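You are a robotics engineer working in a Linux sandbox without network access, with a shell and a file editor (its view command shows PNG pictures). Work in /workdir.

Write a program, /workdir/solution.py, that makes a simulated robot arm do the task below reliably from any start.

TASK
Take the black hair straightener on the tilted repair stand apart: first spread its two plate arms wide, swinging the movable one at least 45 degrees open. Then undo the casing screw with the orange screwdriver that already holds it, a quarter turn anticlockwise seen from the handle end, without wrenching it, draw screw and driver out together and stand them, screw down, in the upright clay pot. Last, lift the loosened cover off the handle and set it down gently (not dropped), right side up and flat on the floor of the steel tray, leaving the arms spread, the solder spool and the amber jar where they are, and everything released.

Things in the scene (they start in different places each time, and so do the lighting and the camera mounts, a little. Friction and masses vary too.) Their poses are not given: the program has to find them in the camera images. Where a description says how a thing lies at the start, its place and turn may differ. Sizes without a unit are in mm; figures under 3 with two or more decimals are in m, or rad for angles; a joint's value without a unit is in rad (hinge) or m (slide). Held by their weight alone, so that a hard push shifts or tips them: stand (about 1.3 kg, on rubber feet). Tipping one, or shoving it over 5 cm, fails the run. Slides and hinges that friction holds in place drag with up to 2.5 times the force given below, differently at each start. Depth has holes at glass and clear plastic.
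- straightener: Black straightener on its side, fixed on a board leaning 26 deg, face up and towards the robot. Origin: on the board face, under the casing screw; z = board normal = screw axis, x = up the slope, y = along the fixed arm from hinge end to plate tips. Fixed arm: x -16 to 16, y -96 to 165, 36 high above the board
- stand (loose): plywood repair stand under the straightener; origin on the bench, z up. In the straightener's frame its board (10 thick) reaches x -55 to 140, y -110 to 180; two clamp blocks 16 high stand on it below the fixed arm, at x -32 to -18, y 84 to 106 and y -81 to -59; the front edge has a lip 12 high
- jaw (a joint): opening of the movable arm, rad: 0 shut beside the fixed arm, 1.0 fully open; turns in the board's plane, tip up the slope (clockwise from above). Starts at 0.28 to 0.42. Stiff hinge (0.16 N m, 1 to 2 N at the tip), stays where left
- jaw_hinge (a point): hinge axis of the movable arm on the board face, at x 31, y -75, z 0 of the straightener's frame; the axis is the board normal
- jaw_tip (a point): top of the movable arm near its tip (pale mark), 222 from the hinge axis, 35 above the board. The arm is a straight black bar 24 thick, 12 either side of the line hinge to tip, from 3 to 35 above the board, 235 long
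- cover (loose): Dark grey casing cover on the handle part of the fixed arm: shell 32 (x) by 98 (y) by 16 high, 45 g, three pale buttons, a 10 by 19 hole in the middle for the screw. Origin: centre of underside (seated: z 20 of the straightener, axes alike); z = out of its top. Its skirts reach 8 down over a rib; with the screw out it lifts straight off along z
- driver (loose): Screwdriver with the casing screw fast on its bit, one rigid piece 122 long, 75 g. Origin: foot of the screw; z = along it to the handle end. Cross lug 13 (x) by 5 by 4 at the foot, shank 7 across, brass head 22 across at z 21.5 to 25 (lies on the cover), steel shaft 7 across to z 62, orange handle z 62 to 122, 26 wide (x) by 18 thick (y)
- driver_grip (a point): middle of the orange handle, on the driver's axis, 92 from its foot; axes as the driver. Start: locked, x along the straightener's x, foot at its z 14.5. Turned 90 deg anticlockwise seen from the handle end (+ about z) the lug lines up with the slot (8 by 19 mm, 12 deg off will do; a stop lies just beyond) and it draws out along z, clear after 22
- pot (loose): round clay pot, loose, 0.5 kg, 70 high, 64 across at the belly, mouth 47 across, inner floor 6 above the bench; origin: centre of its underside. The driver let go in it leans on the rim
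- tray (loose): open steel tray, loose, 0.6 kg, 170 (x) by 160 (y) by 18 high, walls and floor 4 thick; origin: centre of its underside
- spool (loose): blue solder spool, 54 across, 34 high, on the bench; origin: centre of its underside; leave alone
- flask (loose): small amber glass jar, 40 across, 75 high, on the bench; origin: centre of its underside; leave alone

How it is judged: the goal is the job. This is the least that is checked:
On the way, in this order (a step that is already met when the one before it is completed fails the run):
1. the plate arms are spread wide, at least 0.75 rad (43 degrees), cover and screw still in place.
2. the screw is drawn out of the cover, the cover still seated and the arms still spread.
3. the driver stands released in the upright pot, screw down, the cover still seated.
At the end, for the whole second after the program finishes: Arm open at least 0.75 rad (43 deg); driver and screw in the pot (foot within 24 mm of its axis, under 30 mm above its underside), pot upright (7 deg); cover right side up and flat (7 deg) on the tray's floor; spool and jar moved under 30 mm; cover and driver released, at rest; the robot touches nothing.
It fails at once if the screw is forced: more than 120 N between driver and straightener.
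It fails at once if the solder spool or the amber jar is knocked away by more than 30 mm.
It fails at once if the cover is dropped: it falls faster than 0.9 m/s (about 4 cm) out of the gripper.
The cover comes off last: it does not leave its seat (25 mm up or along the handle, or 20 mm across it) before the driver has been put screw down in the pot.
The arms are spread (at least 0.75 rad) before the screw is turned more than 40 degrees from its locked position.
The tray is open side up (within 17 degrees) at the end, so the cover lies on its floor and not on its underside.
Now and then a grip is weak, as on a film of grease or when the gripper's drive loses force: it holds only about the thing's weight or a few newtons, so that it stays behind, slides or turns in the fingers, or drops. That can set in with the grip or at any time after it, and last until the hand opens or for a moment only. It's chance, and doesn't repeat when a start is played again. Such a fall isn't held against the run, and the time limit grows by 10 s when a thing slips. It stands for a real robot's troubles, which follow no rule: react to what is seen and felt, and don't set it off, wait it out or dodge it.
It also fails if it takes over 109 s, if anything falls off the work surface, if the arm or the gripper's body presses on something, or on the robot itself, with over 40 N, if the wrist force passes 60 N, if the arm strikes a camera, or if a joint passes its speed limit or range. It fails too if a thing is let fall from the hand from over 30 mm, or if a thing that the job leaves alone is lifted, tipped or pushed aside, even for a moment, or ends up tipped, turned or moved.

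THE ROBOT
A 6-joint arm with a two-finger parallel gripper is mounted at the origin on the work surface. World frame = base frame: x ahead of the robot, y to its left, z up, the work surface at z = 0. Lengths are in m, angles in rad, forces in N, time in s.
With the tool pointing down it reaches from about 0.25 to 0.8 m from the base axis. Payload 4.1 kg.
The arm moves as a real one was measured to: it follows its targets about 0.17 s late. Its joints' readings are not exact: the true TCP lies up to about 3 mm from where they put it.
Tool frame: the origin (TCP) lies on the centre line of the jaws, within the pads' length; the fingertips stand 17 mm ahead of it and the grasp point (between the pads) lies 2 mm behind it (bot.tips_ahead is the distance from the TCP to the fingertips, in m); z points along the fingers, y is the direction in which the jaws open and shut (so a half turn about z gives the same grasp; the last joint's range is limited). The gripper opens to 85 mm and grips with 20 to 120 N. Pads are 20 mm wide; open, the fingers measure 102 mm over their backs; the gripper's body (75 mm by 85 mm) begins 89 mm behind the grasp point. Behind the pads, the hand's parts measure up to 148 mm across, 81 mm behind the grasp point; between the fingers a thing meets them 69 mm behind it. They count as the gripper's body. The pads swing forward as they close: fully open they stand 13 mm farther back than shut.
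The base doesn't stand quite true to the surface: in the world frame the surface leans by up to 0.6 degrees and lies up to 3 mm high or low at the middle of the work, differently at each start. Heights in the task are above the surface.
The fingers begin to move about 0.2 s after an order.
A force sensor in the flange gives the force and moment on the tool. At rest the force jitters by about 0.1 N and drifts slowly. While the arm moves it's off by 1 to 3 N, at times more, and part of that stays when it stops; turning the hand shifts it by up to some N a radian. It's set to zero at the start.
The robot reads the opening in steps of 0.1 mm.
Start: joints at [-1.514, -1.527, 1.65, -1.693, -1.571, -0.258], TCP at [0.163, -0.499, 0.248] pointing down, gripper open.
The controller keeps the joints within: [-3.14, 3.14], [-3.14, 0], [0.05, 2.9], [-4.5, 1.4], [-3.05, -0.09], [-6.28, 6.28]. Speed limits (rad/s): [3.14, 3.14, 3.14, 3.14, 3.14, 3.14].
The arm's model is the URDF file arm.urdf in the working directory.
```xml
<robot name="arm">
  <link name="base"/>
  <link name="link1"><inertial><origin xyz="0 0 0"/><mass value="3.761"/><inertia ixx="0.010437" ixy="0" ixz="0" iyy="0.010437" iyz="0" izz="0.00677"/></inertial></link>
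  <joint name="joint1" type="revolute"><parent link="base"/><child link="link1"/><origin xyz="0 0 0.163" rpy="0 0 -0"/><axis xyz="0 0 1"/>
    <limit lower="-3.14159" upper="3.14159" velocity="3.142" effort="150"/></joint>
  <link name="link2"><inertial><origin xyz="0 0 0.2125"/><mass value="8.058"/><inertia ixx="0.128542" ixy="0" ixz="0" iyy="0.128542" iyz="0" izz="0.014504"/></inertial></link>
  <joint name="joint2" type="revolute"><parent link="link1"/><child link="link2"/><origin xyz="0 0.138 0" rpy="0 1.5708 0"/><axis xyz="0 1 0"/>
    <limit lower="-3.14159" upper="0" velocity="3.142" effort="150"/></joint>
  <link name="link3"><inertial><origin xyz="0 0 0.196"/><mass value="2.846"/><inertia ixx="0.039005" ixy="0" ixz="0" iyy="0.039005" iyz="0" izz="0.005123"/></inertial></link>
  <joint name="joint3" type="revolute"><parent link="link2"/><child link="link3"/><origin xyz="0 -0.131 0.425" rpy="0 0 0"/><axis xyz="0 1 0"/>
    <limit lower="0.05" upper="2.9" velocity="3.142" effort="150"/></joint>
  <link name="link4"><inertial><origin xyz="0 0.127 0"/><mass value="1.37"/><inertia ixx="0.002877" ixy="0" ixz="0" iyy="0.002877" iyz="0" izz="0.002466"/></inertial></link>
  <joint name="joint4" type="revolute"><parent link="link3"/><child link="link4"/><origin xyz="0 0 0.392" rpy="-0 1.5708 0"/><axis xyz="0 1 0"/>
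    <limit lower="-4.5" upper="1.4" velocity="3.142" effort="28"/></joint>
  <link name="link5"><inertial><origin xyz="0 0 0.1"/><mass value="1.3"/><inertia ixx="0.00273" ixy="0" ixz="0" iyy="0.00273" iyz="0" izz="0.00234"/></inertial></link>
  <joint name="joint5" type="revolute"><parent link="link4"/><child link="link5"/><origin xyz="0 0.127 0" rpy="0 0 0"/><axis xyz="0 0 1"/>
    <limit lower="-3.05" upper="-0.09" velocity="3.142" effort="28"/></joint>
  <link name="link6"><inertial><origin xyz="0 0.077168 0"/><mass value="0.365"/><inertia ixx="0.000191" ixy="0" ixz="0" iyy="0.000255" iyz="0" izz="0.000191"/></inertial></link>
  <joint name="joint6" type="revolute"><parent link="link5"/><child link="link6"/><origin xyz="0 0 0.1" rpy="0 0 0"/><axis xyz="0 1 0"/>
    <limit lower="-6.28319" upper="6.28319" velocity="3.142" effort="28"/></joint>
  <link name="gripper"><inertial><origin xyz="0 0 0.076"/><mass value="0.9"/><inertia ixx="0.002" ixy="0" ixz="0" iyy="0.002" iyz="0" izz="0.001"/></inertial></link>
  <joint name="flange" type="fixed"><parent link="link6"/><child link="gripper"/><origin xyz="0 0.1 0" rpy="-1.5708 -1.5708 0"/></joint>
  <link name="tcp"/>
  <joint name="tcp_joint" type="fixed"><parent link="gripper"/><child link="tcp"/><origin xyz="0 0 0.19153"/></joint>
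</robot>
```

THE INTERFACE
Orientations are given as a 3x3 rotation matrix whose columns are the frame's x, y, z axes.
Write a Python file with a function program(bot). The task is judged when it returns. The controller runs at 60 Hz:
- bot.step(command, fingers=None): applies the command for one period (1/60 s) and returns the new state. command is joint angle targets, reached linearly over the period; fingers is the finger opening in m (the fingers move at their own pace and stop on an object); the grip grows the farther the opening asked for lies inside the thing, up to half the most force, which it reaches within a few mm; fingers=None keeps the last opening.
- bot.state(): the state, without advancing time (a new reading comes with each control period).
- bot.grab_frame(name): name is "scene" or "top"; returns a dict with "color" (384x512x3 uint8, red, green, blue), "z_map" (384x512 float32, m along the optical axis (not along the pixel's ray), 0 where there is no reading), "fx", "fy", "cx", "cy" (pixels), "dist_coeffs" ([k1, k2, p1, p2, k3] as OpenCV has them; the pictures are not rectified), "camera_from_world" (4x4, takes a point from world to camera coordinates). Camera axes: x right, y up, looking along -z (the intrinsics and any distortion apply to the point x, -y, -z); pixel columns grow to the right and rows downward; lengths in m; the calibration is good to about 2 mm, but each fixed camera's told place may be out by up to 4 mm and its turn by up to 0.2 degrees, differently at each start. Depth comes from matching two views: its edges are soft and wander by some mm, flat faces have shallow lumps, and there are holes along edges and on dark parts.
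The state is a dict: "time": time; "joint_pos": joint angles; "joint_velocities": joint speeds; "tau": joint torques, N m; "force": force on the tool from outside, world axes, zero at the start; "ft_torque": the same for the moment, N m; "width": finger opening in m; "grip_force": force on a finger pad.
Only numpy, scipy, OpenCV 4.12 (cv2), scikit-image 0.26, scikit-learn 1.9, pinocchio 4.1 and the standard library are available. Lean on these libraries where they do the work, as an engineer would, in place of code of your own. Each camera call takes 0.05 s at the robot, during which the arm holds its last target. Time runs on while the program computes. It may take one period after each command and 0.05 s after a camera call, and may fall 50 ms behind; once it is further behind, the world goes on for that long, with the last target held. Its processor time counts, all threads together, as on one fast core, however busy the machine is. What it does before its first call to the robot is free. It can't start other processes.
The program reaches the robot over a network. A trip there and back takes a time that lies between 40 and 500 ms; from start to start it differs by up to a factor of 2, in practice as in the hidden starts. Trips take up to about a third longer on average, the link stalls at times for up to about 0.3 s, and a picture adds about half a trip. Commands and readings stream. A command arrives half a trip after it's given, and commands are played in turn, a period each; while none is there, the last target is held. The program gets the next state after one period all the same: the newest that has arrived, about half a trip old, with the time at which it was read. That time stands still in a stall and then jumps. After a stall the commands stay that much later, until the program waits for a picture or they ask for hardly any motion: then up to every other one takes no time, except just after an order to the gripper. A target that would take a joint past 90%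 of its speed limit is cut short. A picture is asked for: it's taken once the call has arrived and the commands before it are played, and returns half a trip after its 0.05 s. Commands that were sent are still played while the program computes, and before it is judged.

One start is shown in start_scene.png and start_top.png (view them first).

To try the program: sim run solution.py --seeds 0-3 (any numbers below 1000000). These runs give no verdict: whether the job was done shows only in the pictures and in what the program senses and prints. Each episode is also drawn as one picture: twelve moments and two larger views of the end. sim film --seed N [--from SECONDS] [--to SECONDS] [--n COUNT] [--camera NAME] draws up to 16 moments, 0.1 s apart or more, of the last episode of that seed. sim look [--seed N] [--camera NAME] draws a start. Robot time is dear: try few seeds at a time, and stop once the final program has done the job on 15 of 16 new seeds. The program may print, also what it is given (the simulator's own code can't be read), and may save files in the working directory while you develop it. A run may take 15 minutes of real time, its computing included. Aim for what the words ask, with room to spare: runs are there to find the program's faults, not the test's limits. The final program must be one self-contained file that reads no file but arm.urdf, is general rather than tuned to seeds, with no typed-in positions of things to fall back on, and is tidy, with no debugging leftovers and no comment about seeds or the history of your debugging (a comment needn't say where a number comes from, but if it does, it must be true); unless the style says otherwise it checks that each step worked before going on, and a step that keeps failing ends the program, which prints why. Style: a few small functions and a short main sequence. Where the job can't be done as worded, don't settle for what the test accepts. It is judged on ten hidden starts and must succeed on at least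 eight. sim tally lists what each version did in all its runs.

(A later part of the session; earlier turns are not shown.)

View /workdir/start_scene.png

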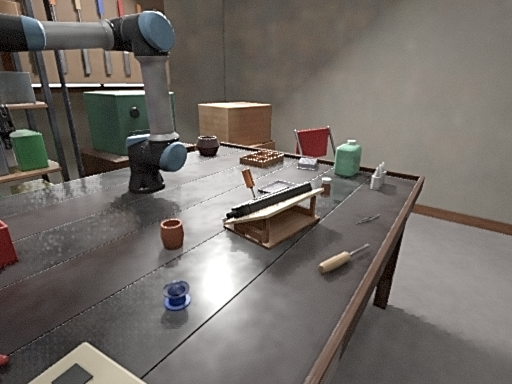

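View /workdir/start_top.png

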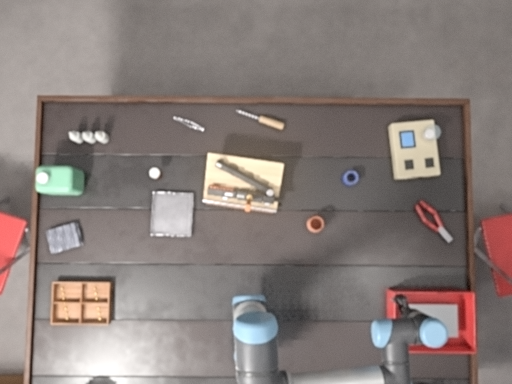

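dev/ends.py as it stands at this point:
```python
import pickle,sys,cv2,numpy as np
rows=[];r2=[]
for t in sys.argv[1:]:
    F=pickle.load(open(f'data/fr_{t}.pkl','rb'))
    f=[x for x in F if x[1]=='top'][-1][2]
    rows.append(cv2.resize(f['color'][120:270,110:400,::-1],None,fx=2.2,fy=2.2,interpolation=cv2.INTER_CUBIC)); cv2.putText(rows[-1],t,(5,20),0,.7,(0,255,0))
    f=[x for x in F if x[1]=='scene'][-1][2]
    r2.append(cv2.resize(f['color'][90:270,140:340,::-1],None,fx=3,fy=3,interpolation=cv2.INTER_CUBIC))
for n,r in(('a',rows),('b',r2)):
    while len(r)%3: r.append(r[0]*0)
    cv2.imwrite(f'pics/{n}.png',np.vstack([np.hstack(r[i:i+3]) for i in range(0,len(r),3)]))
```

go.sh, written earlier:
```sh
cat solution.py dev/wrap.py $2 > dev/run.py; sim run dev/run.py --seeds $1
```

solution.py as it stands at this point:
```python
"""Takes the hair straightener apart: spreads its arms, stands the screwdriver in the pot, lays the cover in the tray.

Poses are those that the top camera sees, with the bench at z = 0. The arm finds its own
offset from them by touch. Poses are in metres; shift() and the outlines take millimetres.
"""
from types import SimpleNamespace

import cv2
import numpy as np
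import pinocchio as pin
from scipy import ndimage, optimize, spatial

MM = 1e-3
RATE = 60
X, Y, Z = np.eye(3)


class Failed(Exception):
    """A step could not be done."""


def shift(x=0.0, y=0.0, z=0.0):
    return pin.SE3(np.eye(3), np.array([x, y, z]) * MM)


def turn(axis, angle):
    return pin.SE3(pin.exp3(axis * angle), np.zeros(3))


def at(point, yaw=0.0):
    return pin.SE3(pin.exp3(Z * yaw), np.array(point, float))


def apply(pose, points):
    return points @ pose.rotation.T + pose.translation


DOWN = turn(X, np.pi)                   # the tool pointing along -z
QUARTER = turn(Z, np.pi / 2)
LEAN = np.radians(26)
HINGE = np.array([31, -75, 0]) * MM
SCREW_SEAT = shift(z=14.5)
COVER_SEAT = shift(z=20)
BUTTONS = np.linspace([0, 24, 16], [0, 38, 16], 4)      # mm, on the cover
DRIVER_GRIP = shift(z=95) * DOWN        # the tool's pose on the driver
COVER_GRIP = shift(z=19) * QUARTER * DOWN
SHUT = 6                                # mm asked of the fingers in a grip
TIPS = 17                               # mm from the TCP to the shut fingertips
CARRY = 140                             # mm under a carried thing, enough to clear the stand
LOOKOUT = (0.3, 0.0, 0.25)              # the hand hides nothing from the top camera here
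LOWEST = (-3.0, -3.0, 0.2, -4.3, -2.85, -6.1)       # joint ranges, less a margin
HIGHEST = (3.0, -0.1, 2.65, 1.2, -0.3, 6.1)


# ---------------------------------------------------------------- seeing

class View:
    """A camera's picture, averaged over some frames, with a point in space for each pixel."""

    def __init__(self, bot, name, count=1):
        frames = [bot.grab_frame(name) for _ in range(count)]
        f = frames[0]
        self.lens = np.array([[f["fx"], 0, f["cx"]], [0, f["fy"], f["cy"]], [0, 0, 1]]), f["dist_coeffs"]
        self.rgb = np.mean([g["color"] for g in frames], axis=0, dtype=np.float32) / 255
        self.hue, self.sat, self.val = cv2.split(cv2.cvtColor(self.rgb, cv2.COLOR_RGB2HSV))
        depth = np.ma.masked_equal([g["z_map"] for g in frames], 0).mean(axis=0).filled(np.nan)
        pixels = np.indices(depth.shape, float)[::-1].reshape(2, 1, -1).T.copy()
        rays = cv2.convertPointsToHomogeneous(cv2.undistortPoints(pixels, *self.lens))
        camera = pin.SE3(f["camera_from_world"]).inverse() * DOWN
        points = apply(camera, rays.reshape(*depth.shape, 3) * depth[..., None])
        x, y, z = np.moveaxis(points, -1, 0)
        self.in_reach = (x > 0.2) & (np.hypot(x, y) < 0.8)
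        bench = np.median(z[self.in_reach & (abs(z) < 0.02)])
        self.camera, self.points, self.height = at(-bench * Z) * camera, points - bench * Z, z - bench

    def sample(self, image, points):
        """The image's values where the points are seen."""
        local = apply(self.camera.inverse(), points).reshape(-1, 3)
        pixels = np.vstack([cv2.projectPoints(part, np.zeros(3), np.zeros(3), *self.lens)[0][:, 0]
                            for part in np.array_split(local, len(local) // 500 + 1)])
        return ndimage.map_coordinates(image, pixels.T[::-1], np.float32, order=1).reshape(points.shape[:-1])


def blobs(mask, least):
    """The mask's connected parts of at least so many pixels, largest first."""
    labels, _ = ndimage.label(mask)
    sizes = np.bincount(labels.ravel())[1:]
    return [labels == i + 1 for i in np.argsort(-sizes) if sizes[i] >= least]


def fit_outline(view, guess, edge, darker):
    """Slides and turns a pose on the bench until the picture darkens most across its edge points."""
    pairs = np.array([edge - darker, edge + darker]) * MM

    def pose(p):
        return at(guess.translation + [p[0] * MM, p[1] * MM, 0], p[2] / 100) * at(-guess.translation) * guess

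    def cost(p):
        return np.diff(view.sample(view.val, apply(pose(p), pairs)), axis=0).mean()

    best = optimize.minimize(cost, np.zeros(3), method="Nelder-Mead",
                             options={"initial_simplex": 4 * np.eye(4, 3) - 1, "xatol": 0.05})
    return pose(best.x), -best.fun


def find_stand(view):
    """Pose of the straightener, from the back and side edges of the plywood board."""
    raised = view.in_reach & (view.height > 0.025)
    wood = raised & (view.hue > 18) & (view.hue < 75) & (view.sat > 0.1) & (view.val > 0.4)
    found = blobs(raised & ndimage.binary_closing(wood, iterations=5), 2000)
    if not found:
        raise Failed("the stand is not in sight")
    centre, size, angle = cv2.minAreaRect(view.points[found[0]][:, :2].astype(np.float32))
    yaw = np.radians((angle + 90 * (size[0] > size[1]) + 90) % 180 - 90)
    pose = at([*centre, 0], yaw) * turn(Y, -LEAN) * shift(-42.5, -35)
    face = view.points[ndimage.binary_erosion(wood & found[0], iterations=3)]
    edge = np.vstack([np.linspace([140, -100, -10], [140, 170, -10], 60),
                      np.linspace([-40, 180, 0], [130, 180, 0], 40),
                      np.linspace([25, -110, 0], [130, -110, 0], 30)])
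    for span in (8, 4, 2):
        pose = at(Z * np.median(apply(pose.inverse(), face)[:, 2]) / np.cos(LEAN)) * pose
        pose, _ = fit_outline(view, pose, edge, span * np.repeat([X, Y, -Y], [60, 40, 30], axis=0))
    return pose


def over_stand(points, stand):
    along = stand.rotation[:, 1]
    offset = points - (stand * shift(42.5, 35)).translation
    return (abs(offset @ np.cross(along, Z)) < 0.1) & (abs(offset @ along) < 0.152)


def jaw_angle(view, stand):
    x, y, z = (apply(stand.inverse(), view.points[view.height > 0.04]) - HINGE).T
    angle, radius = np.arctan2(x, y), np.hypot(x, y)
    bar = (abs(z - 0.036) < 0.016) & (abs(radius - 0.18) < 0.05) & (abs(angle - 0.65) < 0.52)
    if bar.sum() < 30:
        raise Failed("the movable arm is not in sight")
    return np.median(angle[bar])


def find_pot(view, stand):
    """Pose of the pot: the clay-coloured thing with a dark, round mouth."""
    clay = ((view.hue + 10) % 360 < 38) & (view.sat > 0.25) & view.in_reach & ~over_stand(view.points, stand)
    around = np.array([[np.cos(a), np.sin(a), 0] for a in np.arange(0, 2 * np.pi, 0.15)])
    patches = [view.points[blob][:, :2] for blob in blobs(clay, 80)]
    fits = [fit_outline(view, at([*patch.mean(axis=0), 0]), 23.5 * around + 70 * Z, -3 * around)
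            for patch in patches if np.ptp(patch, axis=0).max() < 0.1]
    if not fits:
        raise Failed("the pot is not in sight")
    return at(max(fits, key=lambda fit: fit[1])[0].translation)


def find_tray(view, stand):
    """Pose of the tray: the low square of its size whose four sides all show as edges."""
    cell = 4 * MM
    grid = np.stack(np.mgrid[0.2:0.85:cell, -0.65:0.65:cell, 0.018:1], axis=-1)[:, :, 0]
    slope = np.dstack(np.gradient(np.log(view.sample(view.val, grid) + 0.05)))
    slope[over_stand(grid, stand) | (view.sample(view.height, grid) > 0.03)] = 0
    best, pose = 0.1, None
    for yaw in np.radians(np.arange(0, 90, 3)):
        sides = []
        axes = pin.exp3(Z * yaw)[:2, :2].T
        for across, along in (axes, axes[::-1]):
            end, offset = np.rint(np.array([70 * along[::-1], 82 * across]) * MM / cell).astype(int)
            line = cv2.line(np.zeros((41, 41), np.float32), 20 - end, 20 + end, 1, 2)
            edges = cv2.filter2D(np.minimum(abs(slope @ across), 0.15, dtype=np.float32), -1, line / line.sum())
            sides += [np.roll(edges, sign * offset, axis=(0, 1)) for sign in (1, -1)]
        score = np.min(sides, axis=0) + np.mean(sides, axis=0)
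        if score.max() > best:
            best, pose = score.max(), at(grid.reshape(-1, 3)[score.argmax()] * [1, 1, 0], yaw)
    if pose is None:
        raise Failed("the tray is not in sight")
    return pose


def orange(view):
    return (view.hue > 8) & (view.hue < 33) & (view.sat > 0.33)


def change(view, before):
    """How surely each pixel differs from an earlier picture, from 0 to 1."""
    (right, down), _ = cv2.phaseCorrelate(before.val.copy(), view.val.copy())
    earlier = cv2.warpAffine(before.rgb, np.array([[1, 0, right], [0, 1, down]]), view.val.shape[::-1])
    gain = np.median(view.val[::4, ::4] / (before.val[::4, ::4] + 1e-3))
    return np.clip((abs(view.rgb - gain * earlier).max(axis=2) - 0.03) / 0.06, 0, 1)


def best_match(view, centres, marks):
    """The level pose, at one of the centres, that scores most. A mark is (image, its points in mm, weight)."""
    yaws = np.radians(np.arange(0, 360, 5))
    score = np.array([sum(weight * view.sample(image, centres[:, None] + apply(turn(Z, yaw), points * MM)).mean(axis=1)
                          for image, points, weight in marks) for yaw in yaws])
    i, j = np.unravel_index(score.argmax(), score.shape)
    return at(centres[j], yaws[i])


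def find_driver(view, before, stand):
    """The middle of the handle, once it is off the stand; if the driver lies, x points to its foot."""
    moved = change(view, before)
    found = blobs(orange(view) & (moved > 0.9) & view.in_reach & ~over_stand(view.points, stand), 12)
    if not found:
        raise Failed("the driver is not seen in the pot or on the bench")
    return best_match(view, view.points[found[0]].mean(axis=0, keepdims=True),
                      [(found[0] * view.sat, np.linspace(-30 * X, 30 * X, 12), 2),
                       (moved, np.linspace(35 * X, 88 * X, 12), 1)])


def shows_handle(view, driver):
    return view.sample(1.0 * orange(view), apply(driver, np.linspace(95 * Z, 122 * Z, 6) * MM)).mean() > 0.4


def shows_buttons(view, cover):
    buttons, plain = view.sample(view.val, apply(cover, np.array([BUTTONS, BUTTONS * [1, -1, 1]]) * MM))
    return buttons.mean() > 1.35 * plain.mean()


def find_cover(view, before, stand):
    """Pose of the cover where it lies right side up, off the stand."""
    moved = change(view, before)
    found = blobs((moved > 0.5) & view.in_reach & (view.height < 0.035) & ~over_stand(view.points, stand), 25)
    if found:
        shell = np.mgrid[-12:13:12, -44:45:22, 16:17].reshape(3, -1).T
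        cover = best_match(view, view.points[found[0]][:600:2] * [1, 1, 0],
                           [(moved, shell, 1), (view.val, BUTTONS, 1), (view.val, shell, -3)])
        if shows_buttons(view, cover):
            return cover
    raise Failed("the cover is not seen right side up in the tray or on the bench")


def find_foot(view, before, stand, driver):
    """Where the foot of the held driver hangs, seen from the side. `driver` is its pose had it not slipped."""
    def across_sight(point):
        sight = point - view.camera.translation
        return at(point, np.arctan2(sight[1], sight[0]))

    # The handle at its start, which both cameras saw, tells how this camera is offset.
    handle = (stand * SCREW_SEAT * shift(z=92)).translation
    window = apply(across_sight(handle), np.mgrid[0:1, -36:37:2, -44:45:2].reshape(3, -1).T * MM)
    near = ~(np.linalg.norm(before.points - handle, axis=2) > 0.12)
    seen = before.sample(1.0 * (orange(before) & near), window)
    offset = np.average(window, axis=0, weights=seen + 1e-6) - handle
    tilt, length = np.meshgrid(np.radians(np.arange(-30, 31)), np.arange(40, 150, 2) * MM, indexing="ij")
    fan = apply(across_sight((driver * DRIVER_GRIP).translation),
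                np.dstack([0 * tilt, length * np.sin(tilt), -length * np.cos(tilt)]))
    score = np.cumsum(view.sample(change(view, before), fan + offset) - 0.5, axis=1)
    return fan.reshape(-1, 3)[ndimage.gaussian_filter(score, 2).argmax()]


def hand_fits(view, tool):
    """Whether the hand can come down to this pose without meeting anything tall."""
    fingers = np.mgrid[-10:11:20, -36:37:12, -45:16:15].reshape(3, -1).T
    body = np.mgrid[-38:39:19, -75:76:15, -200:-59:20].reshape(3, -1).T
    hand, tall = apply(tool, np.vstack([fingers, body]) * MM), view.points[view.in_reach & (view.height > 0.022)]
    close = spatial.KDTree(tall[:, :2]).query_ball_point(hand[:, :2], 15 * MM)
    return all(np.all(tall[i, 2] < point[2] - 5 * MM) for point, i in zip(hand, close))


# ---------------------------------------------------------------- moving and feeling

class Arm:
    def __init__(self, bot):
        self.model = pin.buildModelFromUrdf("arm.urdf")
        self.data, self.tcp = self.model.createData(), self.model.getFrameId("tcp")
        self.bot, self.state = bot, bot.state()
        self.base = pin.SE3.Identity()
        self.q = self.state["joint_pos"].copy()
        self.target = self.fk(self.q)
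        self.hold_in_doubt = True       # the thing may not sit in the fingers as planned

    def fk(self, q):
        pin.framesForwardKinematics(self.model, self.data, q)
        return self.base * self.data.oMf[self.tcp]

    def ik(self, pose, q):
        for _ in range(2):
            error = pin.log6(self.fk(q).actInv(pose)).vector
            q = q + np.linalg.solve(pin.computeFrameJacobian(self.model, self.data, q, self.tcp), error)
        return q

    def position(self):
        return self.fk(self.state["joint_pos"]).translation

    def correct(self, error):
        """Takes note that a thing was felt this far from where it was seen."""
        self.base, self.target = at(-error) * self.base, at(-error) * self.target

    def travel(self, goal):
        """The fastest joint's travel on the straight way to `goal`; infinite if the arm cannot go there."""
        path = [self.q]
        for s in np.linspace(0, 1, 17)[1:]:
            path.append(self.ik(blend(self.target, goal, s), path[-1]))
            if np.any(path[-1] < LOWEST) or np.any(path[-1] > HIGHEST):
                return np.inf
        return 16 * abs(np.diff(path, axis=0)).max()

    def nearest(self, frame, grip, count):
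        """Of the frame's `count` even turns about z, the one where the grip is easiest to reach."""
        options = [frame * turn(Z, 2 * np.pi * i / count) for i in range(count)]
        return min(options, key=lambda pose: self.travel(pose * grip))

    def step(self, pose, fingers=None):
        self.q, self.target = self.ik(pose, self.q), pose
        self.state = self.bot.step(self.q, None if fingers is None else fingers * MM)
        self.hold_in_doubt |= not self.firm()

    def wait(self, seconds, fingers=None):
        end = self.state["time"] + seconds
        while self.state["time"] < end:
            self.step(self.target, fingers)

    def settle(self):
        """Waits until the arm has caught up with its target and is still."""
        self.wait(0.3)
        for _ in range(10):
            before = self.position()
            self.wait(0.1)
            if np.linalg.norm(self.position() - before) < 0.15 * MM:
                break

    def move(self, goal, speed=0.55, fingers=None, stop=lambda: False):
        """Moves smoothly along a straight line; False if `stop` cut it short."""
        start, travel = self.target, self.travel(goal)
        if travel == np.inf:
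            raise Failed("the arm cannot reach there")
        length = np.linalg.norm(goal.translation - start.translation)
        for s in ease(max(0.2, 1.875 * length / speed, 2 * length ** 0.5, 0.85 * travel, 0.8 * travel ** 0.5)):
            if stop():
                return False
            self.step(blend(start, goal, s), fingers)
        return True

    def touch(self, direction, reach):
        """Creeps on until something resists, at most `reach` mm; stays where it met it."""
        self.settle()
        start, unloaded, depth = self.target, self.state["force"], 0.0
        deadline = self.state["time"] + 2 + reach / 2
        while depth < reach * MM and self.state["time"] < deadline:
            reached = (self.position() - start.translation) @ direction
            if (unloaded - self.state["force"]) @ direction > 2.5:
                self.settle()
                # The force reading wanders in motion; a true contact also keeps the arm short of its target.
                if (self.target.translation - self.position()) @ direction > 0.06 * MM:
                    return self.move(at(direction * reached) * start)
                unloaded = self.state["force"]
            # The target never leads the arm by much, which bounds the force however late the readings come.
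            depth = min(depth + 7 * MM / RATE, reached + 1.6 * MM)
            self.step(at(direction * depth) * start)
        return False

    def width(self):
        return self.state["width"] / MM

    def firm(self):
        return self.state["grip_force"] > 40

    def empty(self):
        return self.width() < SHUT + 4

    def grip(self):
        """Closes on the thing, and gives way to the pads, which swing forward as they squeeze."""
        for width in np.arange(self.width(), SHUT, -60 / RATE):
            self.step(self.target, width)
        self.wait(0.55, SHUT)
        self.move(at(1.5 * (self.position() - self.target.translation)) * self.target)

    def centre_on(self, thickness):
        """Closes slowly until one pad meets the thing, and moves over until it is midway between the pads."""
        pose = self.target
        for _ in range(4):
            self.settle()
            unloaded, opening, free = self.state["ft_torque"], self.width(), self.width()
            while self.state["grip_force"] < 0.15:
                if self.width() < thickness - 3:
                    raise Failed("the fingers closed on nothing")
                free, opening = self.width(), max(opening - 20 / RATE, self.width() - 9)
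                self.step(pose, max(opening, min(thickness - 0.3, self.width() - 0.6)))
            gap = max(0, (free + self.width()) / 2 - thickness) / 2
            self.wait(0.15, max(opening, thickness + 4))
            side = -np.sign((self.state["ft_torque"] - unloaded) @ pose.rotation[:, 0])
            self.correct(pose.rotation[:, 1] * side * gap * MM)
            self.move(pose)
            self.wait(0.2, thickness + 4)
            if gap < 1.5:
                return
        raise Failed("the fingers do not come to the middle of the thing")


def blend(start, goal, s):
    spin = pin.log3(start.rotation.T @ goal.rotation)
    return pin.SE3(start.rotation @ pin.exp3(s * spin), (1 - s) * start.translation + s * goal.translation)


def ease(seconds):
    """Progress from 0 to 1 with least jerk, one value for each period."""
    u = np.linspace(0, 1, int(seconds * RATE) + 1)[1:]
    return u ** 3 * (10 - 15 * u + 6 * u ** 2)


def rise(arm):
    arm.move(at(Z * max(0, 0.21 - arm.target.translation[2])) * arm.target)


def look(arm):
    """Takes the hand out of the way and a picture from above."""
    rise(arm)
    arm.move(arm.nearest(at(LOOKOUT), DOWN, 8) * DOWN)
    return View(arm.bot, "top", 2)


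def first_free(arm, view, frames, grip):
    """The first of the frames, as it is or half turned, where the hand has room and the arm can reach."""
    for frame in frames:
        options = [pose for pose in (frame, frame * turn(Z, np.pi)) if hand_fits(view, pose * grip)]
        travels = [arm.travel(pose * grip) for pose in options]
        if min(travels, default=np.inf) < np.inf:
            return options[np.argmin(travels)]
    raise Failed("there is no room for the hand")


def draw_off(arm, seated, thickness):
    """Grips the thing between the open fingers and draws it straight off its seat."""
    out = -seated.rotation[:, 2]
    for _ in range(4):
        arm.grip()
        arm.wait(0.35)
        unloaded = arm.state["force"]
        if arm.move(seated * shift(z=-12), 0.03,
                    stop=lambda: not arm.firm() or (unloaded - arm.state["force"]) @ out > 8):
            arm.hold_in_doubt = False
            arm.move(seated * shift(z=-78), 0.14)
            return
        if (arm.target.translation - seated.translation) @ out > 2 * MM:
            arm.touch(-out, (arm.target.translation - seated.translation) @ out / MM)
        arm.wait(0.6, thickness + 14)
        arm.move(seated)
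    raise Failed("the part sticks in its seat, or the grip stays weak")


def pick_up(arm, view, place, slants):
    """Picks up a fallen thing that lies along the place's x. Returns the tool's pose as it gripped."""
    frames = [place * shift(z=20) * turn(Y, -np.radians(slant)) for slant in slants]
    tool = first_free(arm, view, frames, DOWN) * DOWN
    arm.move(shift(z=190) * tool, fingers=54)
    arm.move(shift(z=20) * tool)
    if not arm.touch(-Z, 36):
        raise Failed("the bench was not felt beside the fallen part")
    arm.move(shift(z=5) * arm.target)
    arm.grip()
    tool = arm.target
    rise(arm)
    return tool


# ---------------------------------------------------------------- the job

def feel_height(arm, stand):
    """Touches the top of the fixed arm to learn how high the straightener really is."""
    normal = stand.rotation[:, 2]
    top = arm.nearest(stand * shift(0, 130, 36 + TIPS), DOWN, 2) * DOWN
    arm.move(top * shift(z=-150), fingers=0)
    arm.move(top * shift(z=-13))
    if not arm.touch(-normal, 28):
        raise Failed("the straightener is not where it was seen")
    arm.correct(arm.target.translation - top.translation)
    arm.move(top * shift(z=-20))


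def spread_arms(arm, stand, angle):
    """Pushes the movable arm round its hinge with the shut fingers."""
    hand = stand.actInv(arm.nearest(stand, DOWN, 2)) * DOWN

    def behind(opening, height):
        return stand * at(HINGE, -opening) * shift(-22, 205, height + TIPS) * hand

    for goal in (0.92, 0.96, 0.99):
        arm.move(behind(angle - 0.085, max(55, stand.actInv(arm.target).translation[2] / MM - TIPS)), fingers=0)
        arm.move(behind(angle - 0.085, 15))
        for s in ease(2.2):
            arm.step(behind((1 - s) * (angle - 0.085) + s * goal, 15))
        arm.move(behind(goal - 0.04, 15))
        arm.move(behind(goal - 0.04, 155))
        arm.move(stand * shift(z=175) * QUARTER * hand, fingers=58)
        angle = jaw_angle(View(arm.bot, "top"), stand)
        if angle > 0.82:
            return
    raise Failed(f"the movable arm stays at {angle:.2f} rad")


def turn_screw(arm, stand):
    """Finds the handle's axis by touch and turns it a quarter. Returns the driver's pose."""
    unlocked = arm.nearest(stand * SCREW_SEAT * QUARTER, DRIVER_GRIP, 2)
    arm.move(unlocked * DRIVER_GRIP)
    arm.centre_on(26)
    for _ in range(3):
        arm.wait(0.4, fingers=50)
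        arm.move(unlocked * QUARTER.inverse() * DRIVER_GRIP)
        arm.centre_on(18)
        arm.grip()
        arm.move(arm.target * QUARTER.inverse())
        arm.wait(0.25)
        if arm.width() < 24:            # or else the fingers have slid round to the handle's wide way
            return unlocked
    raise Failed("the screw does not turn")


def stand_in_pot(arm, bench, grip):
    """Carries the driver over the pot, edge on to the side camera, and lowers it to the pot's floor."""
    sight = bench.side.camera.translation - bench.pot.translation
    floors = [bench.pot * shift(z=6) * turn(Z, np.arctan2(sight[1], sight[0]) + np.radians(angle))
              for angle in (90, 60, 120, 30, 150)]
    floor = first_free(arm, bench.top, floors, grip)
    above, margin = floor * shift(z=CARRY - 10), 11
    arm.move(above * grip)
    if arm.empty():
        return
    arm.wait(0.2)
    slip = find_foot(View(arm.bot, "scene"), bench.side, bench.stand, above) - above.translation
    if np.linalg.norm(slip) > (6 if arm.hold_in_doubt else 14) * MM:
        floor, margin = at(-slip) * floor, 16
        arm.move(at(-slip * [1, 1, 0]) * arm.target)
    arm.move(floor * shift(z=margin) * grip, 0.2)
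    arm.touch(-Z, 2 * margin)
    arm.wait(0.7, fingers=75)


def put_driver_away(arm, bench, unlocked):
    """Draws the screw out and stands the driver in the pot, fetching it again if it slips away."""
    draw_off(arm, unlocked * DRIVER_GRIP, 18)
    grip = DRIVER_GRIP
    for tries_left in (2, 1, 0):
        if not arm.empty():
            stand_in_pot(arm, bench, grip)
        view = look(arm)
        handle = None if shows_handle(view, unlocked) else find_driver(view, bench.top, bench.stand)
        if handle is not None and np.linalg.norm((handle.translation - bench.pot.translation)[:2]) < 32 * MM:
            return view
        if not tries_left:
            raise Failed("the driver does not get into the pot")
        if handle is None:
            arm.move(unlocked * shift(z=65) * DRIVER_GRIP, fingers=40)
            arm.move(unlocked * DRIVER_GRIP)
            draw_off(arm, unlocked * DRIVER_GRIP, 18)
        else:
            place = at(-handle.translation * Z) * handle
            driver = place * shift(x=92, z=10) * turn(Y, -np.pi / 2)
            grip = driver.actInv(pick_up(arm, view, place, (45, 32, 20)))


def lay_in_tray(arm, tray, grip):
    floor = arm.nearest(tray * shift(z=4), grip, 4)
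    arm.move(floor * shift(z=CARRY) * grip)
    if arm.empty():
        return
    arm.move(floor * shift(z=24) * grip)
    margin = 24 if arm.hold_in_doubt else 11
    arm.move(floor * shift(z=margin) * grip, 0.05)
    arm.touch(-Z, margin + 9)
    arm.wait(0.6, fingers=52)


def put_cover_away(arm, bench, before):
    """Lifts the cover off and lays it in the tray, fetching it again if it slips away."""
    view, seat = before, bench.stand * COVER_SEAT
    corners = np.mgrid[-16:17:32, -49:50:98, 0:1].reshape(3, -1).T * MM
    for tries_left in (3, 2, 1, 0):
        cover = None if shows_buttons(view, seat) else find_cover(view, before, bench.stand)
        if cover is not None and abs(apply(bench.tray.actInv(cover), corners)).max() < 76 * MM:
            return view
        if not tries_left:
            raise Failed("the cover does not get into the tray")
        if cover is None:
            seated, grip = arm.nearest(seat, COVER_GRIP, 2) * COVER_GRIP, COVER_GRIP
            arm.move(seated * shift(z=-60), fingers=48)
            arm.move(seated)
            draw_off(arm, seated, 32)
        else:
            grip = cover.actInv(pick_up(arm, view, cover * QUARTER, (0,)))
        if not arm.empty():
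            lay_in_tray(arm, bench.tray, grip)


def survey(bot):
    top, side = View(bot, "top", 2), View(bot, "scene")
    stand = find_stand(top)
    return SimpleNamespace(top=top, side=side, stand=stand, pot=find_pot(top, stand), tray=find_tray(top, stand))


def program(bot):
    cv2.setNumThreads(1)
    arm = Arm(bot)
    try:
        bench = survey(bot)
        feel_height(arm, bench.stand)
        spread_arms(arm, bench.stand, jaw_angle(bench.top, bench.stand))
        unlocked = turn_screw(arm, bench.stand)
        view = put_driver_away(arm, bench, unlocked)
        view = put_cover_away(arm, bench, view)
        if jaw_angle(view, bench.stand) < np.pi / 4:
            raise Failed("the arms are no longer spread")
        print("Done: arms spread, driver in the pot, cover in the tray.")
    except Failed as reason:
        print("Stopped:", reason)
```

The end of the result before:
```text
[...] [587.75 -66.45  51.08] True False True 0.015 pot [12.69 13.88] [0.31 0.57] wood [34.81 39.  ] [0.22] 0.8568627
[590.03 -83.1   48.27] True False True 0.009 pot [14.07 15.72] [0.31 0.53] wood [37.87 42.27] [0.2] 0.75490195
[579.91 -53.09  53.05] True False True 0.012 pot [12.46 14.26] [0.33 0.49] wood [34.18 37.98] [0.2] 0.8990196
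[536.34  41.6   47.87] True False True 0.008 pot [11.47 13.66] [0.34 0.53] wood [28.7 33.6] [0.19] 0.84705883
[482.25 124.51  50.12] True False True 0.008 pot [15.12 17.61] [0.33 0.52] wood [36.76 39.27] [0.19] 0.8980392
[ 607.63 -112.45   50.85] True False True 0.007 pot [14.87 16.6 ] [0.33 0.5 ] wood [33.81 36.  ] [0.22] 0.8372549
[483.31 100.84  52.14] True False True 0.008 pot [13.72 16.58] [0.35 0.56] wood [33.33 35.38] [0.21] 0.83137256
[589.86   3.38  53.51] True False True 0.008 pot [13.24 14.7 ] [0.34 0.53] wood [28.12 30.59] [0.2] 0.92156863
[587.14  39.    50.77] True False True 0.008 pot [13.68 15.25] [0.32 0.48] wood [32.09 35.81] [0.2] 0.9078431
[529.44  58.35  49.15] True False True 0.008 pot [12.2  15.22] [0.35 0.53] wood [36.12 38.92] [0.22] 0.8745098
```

```bash
cd /workdir; python3 - <<'E'
s=open('solution.py').read()
def rep(a,b):
    global s
    assert a in s,a
    s=s.replace(a,b)
rep("            lay_in_tray(arm, bench.tray, grip)\n","            lay_in_tray(arm, bench.tray, grip)\n        view = look(arm)\n")
rep("handle is not None and np.linalg.norm((handle.translation - bench.pot.translation)[:2]) < 32 * MM","handle is not None and in_pot(handle, bench.pot)")
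rep("abs(apply(bench.tray.actInv(cover), corners)).max() < 76 * MM","in_tray(cover, bench.tray)")
rep("    corners = np.mgrid[-16:17:32, -49:50:98, 0:1].reshape(3, -1).T * MM\n","")
rep("def hand_fits(",'''def in_pot(handle, pot):
    x, y, z = pot.actInv(handle).translation / MM
    return np.hypot(x, y) < 45 and z > 35


def in_tray(cover, tray):
    corners = np.mgrid[-16:17:32, -49:50:98, 0:1].reshape(3, -1).T * MM
    return abs(apply(tray.actInv(cover), corners)).max() < 78 * MM


def hand_fits(''')
rep("        arm.grip()\n        arm.wait(0.35)\n","        if not arm.firm():\n            arm.grip()\n        arm.wait(0.35)\n")
rep("Grips the thing between the open fingers and draws it straight off its seat.","Draws the thing between the fingers off its seat; if it sticks or the grip is weak, puts it back and grips anew.")
open('solution.py','w').write(s)
E
cat > dev/inj1.py <<'E'
# test only: open the fingers in transit, once for the driver
def _inject(f):
    i,n=[m for m in _M if m[1] not in('touch','correct')][-1]
    if n=='stand_in_pot' and not _G.get('d1'):
        k=len(_L)-i
        if 25<=k<45: return .03
        if k==45: _G['d1']=1; return .006
    return f
E
cat > dev/inj2.py <<'E'
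# test only: light grip at each first draw, and open the fingers in transit with the cover
def _inject(f):
    i,n=[m for m in _M if m[1] not in('touch','correct')][-1]; k=len(_L)-i
    if n=='draw_off':
        drv=sum(m[1]==n for m in _M)==1
        if k==(15 if drv else 90): return .0178 if drv else .0316
    if n=='lay_in_tray' and not _G.get('d2'):
        if _G['arm'].target.translation[2]<.07: _G['arm'].base=shift(x=150)*_G['arm'].base if 0 else _G['arm'].base
        if 38<=k<58: return .045
        if k==58: _G['d2']=1; return .006
    return f
E
sh go.sh 0 dev/inj1.py| grep -v "correct\|printed"; sh go.sh 4 dev/inj1.py| grep -v "correct\|printed"; sh go.sh 9 dev/inj2.py| grep -v "correct\|printed"
```

```text
seed 0: ran (44.66 s, 1.12 s of it while the program computed)
  peaks (forces smoothed over 0.04 s; joint_speed as a share of its limit): {'wrist_N': 52.1, 'joint_speed': 0.68}
      0.0 [0-0] find_stand SE3([587.1  39.   50.8] [  0. -26. -16.])  
      0.0 [0-0] find_pot SE3([485.8 293.6   0. ] [ 0. -0.  0.])  
      0.0 [0-0] find_tray SE3([ 524. -350.    0.] [ 0. -0. 75.])  
      8.2 [204-393] touch True  w 0.0 g 9 z 103.3
      8.4 [409-409] jaw_angle 0.383  
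     14.7 [782-782] jaw_angle 0.907  
     14.7 [409-782] spread_arms None  w 58.0 g 0 z 208.1
     28.1 [782-1566] turn_screw SE3([581.   40.7  63.8] [-26.  -0.  74.])  w 16.0 g 59 z 149.6
     30.1 [1566-1696] draw_off None  w 16.0 g 59 z 219.3
     31.7 [1781-1781] find_foot [0.4978 0.3002 0.1934]  
     39.9 [1891-2247] touch True  w 5.9 g 3 z 42.7
     40.7 [1696-2291] stand_in_pot None  w 11.9 g 42 z 42.7
     42.6 [2291-2409] look   w 31.5 g 48 z 250.0
     42.6 [2409-2409] shows_handle False  
     42.6 [2409-2409] find_driver SE3([409.9 239.5  10.4] [  0.   0. -55.])  
     42.6 [2409-2409] in_pot False  
    Stopped: there is no room for the hand
    tag 81000 base [ 4.0139  1.5994 -4.4295]
seed 0 drawn, picture: /workdir/pics/film_20_0.png
1 run
seed 4: ran (48.94 s, 1.93 s of it while the program computed)
  peaks (forces smoothed over 0.04 s; joint_speed as a share of its limit): {'wrist_N': 25.6, 'joint_speed': 0.67}
      0.0 [0-0] find_stand SE3([587.7 -66.4  51.1] [  0. -26. -14.])  
      0.0 [0-0] find_pot SE3([ 437.3 -181.8    0. ] [ 0. -0.  0.])  
      0.0 [0-0] find_tray SE3([428. 378.   0.] [ 0. -0. 75.])  
      9.9 [184-475] touch True  w 0.0 g 12 z 100.4
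     10.2 [491-491] jaw_angle 0.300  
     16.4 [866-866] jaw_angle 0.900  
     16.4 [491-866] spread_arms None  w 58.0 g 0 z 208.4
     29.9 [866-1631] turn_screw SE3([581.6 -64.9  64.1] [-26.  -0.  76.])  w 16.0 g 60 z 149.8
     31.9 [1631-1750] draw_off None  w 16.0 g 60 z 219.6
     32.9 [1805-1805] find_foot [ 0.4037 -0.2222  0.1321]  
     44.0 [1893-2446] touch False  w 5.9 g 0 z 88.9
     44.7 [1750-2488] stand_in_pot None  w 44.4 g 0 z 88.9
     46.3 [2488-2585] look   w 74.9 g 0 z 250.0
     46.3 [2585-2585] shows_handle False  
     46.3 [2585-2585] find_driver SE3([ 410.2 -236.4   25.6] [   0.    0. -110.])  
     46.3 [2585-2585] in_pot False  
    Stopped: there is no room for the hand
    tag 12568 base [-2.4729 -0.398  -3.244 ]
seed 4 drawn, picture: /workdir/pics/film_21_4.png
1 run
seed 9: ran (63.48 s, 3.65 s of it while the program computed)
  peaks (forces smoothed over 0.04 s; joint_speed as a share of its limit): {'wrist_N': 24.38, 'joint_speed': 0.67}
      0.0 [0-0] find_stand SE3([529.4  58.4  49.1] [  0. -26.   9.])  
      0.0 [0-0] find_pot SE3([460.7 348.3   0. ] [ 0. -0.  0.])  
      0.0 [0-0] find_tray SE3([ 396. -330.    0.] [ 0. -0.  9.])  
      9.3 [191-380] touch True  w 0.0 g 12 z 101.5
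      9.5 [396-396] jaw_angle 0.317  
     15.9 [782-782] jaw_angle 0.933  
     15.9 [396-782] spread_arms None  w 58.0 g 0 z 206.4
     28.6 [782-1506] turn_screw SE3([523.1  57.4  62.2] [-26.  -0.  99.])  w 16.0 g 60 z 147.9
     30.4 [1543-1610] touch False  w 17.8 g 5 z 147.6
     34.3 [1506-1849] draw_off None  w 16.0 g 59 z 217.7
     35.6 [1927-1927] find_foot [0.4636 0.3499 0.1371]  
     41.4 [1993-2237] touch True  w 16.0 g 61 z 99.7
     42.1 [1849-2279] stand_in_pot None  w 69.4 g 0 z 99.7
     44.1 [2279-2396] look   w 74.9 g 0 z 250.0
     44.1 [2396-2396] shows_handle False  
     44.1 [2396-2396] find_driver SE3([455.9 345.5  75.1] [ 0. -0. 70.])  
     44.1 [2396-2396] in_pot True  
     52.8 [2514-2875] draw_off None  w 27.9 g 59 z 154.3
     58.4 [3006-3212] touch True  w 6.1 g 9 z 37.7
     59.0 [2875-3247] lay_in_tray None  w 42.0 g 0 z 37.7
     61.0 [3247-3366] look   w 52.0 g 0 z 250.0
    Stopped: the cover is not seen right side up in the tray or on the bench
    tag 98709 base [ 7.4626  2.1413 -2.1393]
seed 9 drawn, picture: /workdir/pics/film_22_9.png
1 run
```

```bash
cd /workdir; python3 dev/ends.py 81000 12568 98709; sim film --seed 9 --from 52.5 --to 58 --n 12
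```

View /workdir/pics/a.png

View /workdir/pics/film_22_9.png

```text
picture: /workdir/pics/part_0_9.png
```

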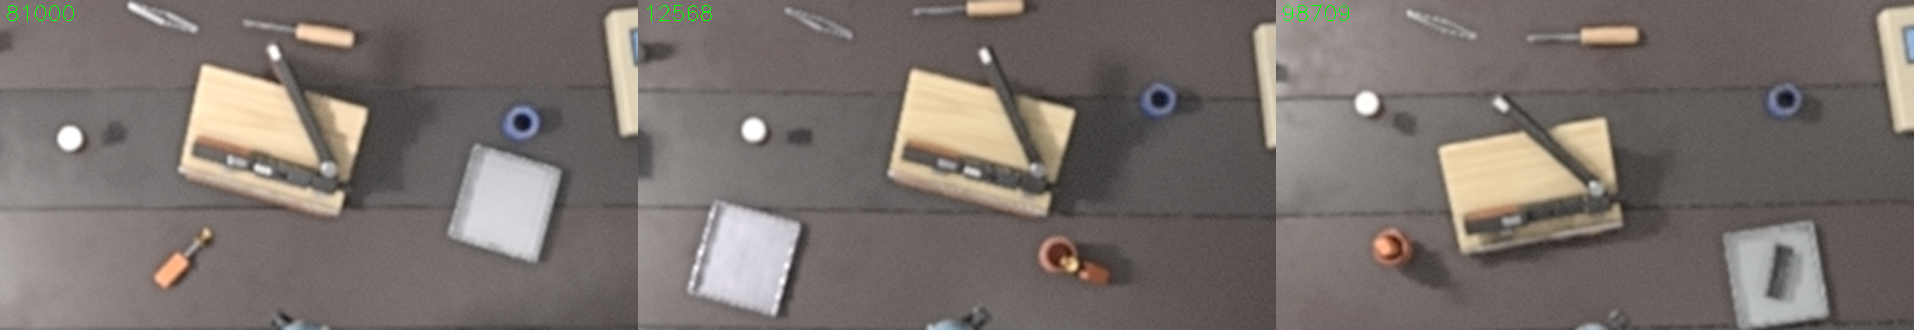

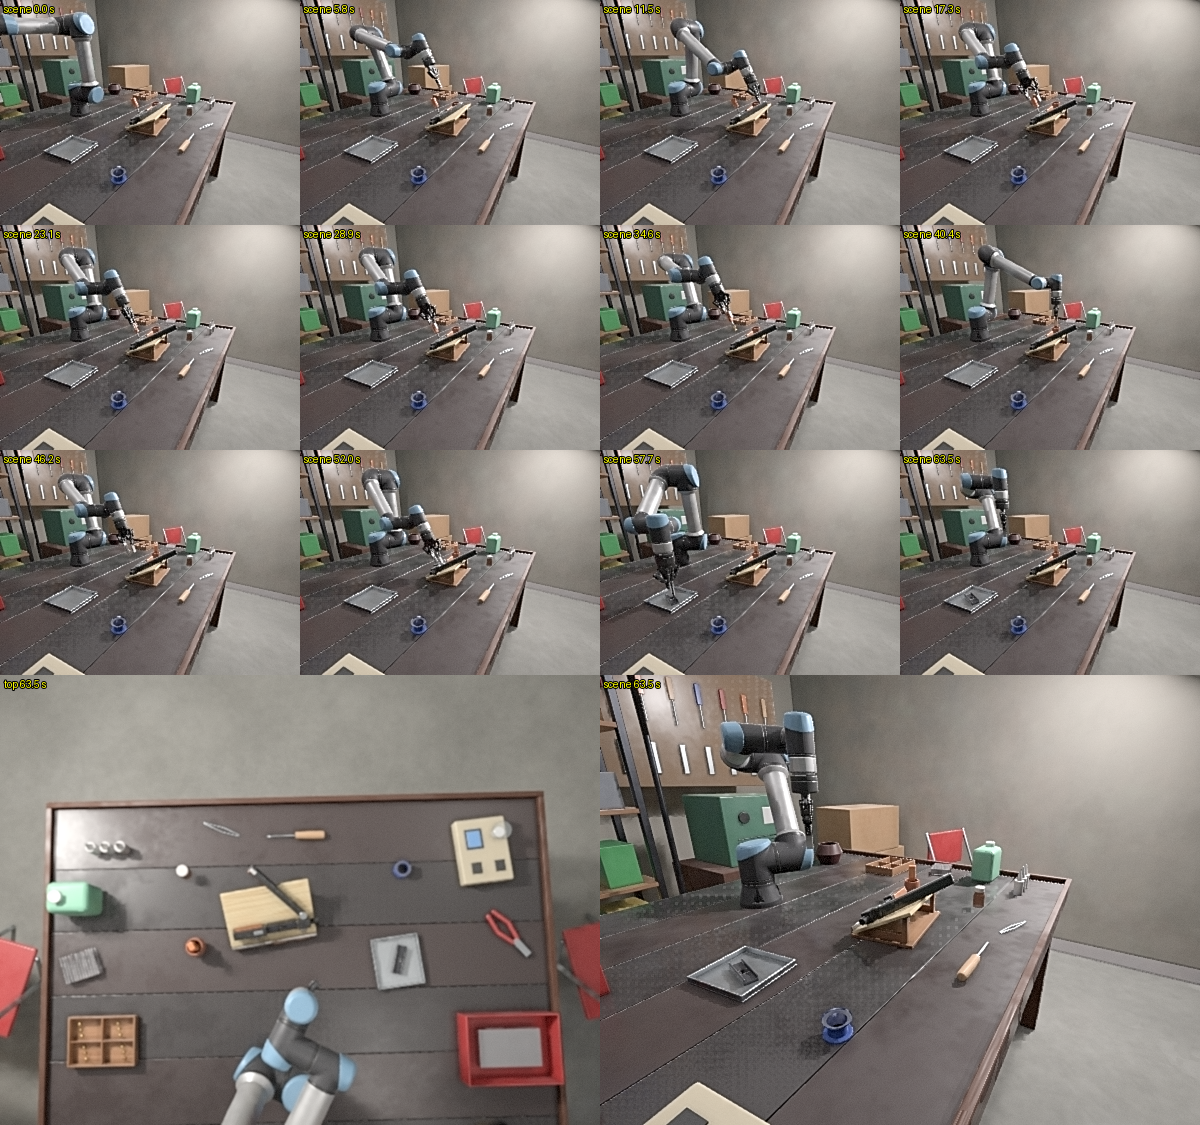

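```bash
cd /workdir; python3 - <<'E'
s=open('solution.py').read()
def rep(a,b):
    global s
    assert a in s,a
    s=s.replace(a,b)
def between(a,b,new):
    global s
    i=s.index(a); j=s.index(b,i) if b else len(s); s=s[:i]+new+s[j:]
rep("def pick_up(",'''def set_down(arm, rest, margin, opening):
    """Lowers the held thing, feeling for the last `margin` mm, and lets go. Gives up if the thing is gone."""
    if arm.move(shift(z=margin) * rest, 0.22, stop=arm.empty):
        arm.touch(-Z, margin + 12)
        arm.wait(0.7, fingers=None if arm.empty() else opening)


def pick_up(''')
between("    above, margin = floor","def put_driver_away",'''    above = floor * shift(z=CARRY - 10)
    arm.move(above * grip)
    arm.wait(0.2)
    slip = find_foot(View(arm.bot, "scene"), bench.side, bench.stand, above) - above.translation
    # A foot seen far too high is a misreading: the driver can only slide down.
    slipped = np.linalg.norm(slip) > (7 if arm.hold_in_doubt else 16) * MM and slip[2] < 15 * MM
    if slipped:
        floor = at([-slip[0], -slip[1], max(0, -slip[2])]) * floor
        arm.move(at(-slip * [1, 1, 0]) * arm.target)
    set_down(arm, floor * grip, 15 if slipped or arm.hold_in_doubt else 10, 75)


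''')
between("    if arm.empty():\n        return\n    arm.move(floor * shift(z=24)","def put_cover_away",'''    set_down(arm, floor * grip, 22 if arm.hold_in_doubt else 10, 52)


''')
open('solution.py','w').write(s)
E
cat > dev/inj3.py <<'E'
# test only: the cover is first left on the bench
_l=lay_in_tray
def lay_in_tray(arm,tray,grip):
    if not _G.get('d3'): _G['d3']=1; tray=at([.42,-.12,0],.5)
    return _l(arm,tray,grip)
E
sh go.sh 0 dev/inj1.py| grep -v "correct\|printed\|find_[spt]"; sh go.sh 7 dev/inj3.py| grep -v "correct\|printed\|find_[spt]"
```

```text
seed 0: ran (35.58 s, 1.56 s of it while the program computed)
  peaks (forces smoothed over 0.04 s; joint_speed as a share of its limit): {'wrist_N': 17.57, 'joint_speed': 0.68}
      8.6 [204-399] touch True  w 0.0 g 9 z 103.4
      8.9 [415-415] jaw_angle 0.380  
     15.1 [788-788] jaw_angle 0.928  
     15.1 [415-788] spread_arms None  w 58.0 g 0 z 208.4
     28.1 [788-1543] turn_screw SE3([581.   40.8  64.2] [-26.  -0.  74.])  w 16.0 g 59 z 149.9
     30.1 [1543-1672] draw_off None  w 16.0 g 59 z 219.7
     31.7 [1756-1756] find_foot [0.4864 0.294  0.191 ]  
     31.7 [1672-1756] stand_in_pot None  w 7.0 g 0 z 231.0
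     33.4 [1756-1839] look   w 5.9 g 0 z 250.0
     33.4 [1839-1839] shows_handle False  
     33.4 [1839-1839] find_driver SE3([497.8 219.4  15.7] [  0.   0. -80.])  
     33.4 [1839-1839] in_pot False  
    Stopped: there is no room for the hand
    tag 81000 base [ 4.0225  1.5246 -4.0145]
seed 0 drawn, picture: /workdir/pics/film_23_0.png
1 run
seed 7: ran (81.56 s, 2.92 s of it while the program computed)
  peaks (forces smoothed over 0.04 s; joint_speed as a share of its limit): {'wrist_N': 32.3, 'joint_speed': 0.67}
     10.4 [194-492] touch True  w 0.0 g 9 z 101.8
     10.7 [508-508] jaw_angle 0.372  
     17.0 [886-886] jaw_angle 0.914  
     17.0 [508-886] spread_arms None  w 58.0 g 0 z 211.7
     29.0 [886-1565] turn_screw SE3([583.4   4.2  67.4] [-26.  -0.  81.])  w 16.0 g 60 z 153.2
     31.0 [1565-1682] draw_off None  w 16.0 g 59 z 222.9
     32.2 [1755-1755] find_foot [ 0.5456 -0.2405  0.1351]  
     36.9 [1816-2008] touch True  w 16.0 g 61 z 103.5
     37.6 [1682-2050] stand_in_pot None  w 58.1 g 0 z 103.5
     39.4 [2050-2159] look   w 74.9 g 0 z 250.0
     39.4 [2159-2159] shows_handle False  
     39.4 [2159-2159] find_driver SE3([ 544.3 -250.3   73.4] [ 0. -0. 85.])  
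     39.4 [2159-2159] in_pot True  
     45.1 [2366-2436] touch False  w 27.7 g 59 z 89.6
     49.3 [2250-2690] draw_off None  w 27.7 g 59 z 159.5
     55.6 [2806-3064] touch True  w 27.7 g 62 z 21.9
     56.3 [2690-3107] lay_in_tray None  w 52.0 g 0 z 21.9
     58.0 [3107-3209] look   w 52.0 g 0 z 250.0
     58.0 [3209-3209] find_cover SE3([ 433.4 -131.5    0. ] [  0.   0. -35.])  
     65.0 [3310-3563] touch True  w 54.1 g 15 z 30.1
     67.6 [3209-3717] pick_up SE3([ 433.4 -131.5   35.1] [180.   0.  55.])  w 5.9 g 0 z 210.0
     68.7 [3717-3781] look   w 5.9 g 0 z 250.0
     68.7 [3781-3781] find_cover SE3([ 433.5 -131.7    0. ] [  0.   0. -35.])  
     75.3 [3882-4125] touch True  w 54.1 g 16 z 30.1
     77.9 [3781-4280] pick_up SE3([ 433.5 -131.7   35.1] [180.   0.  55.])  w 5.9 g 0 z 210.0
     79.0 [4280-4344] look   w 5.9 g 0 z 250.0
     79.0 [4344-4344] find_cover SE3([ 437.2 -131.2    0. ] [  0.   0. -30.])  
    Stopped: the cover does not get into the tray
    tag 52449 base [ 0.2635 -0.394   0.3816]
seed 7 drawn, picture: /workdir/pics/film_24_7.png
1 run
```

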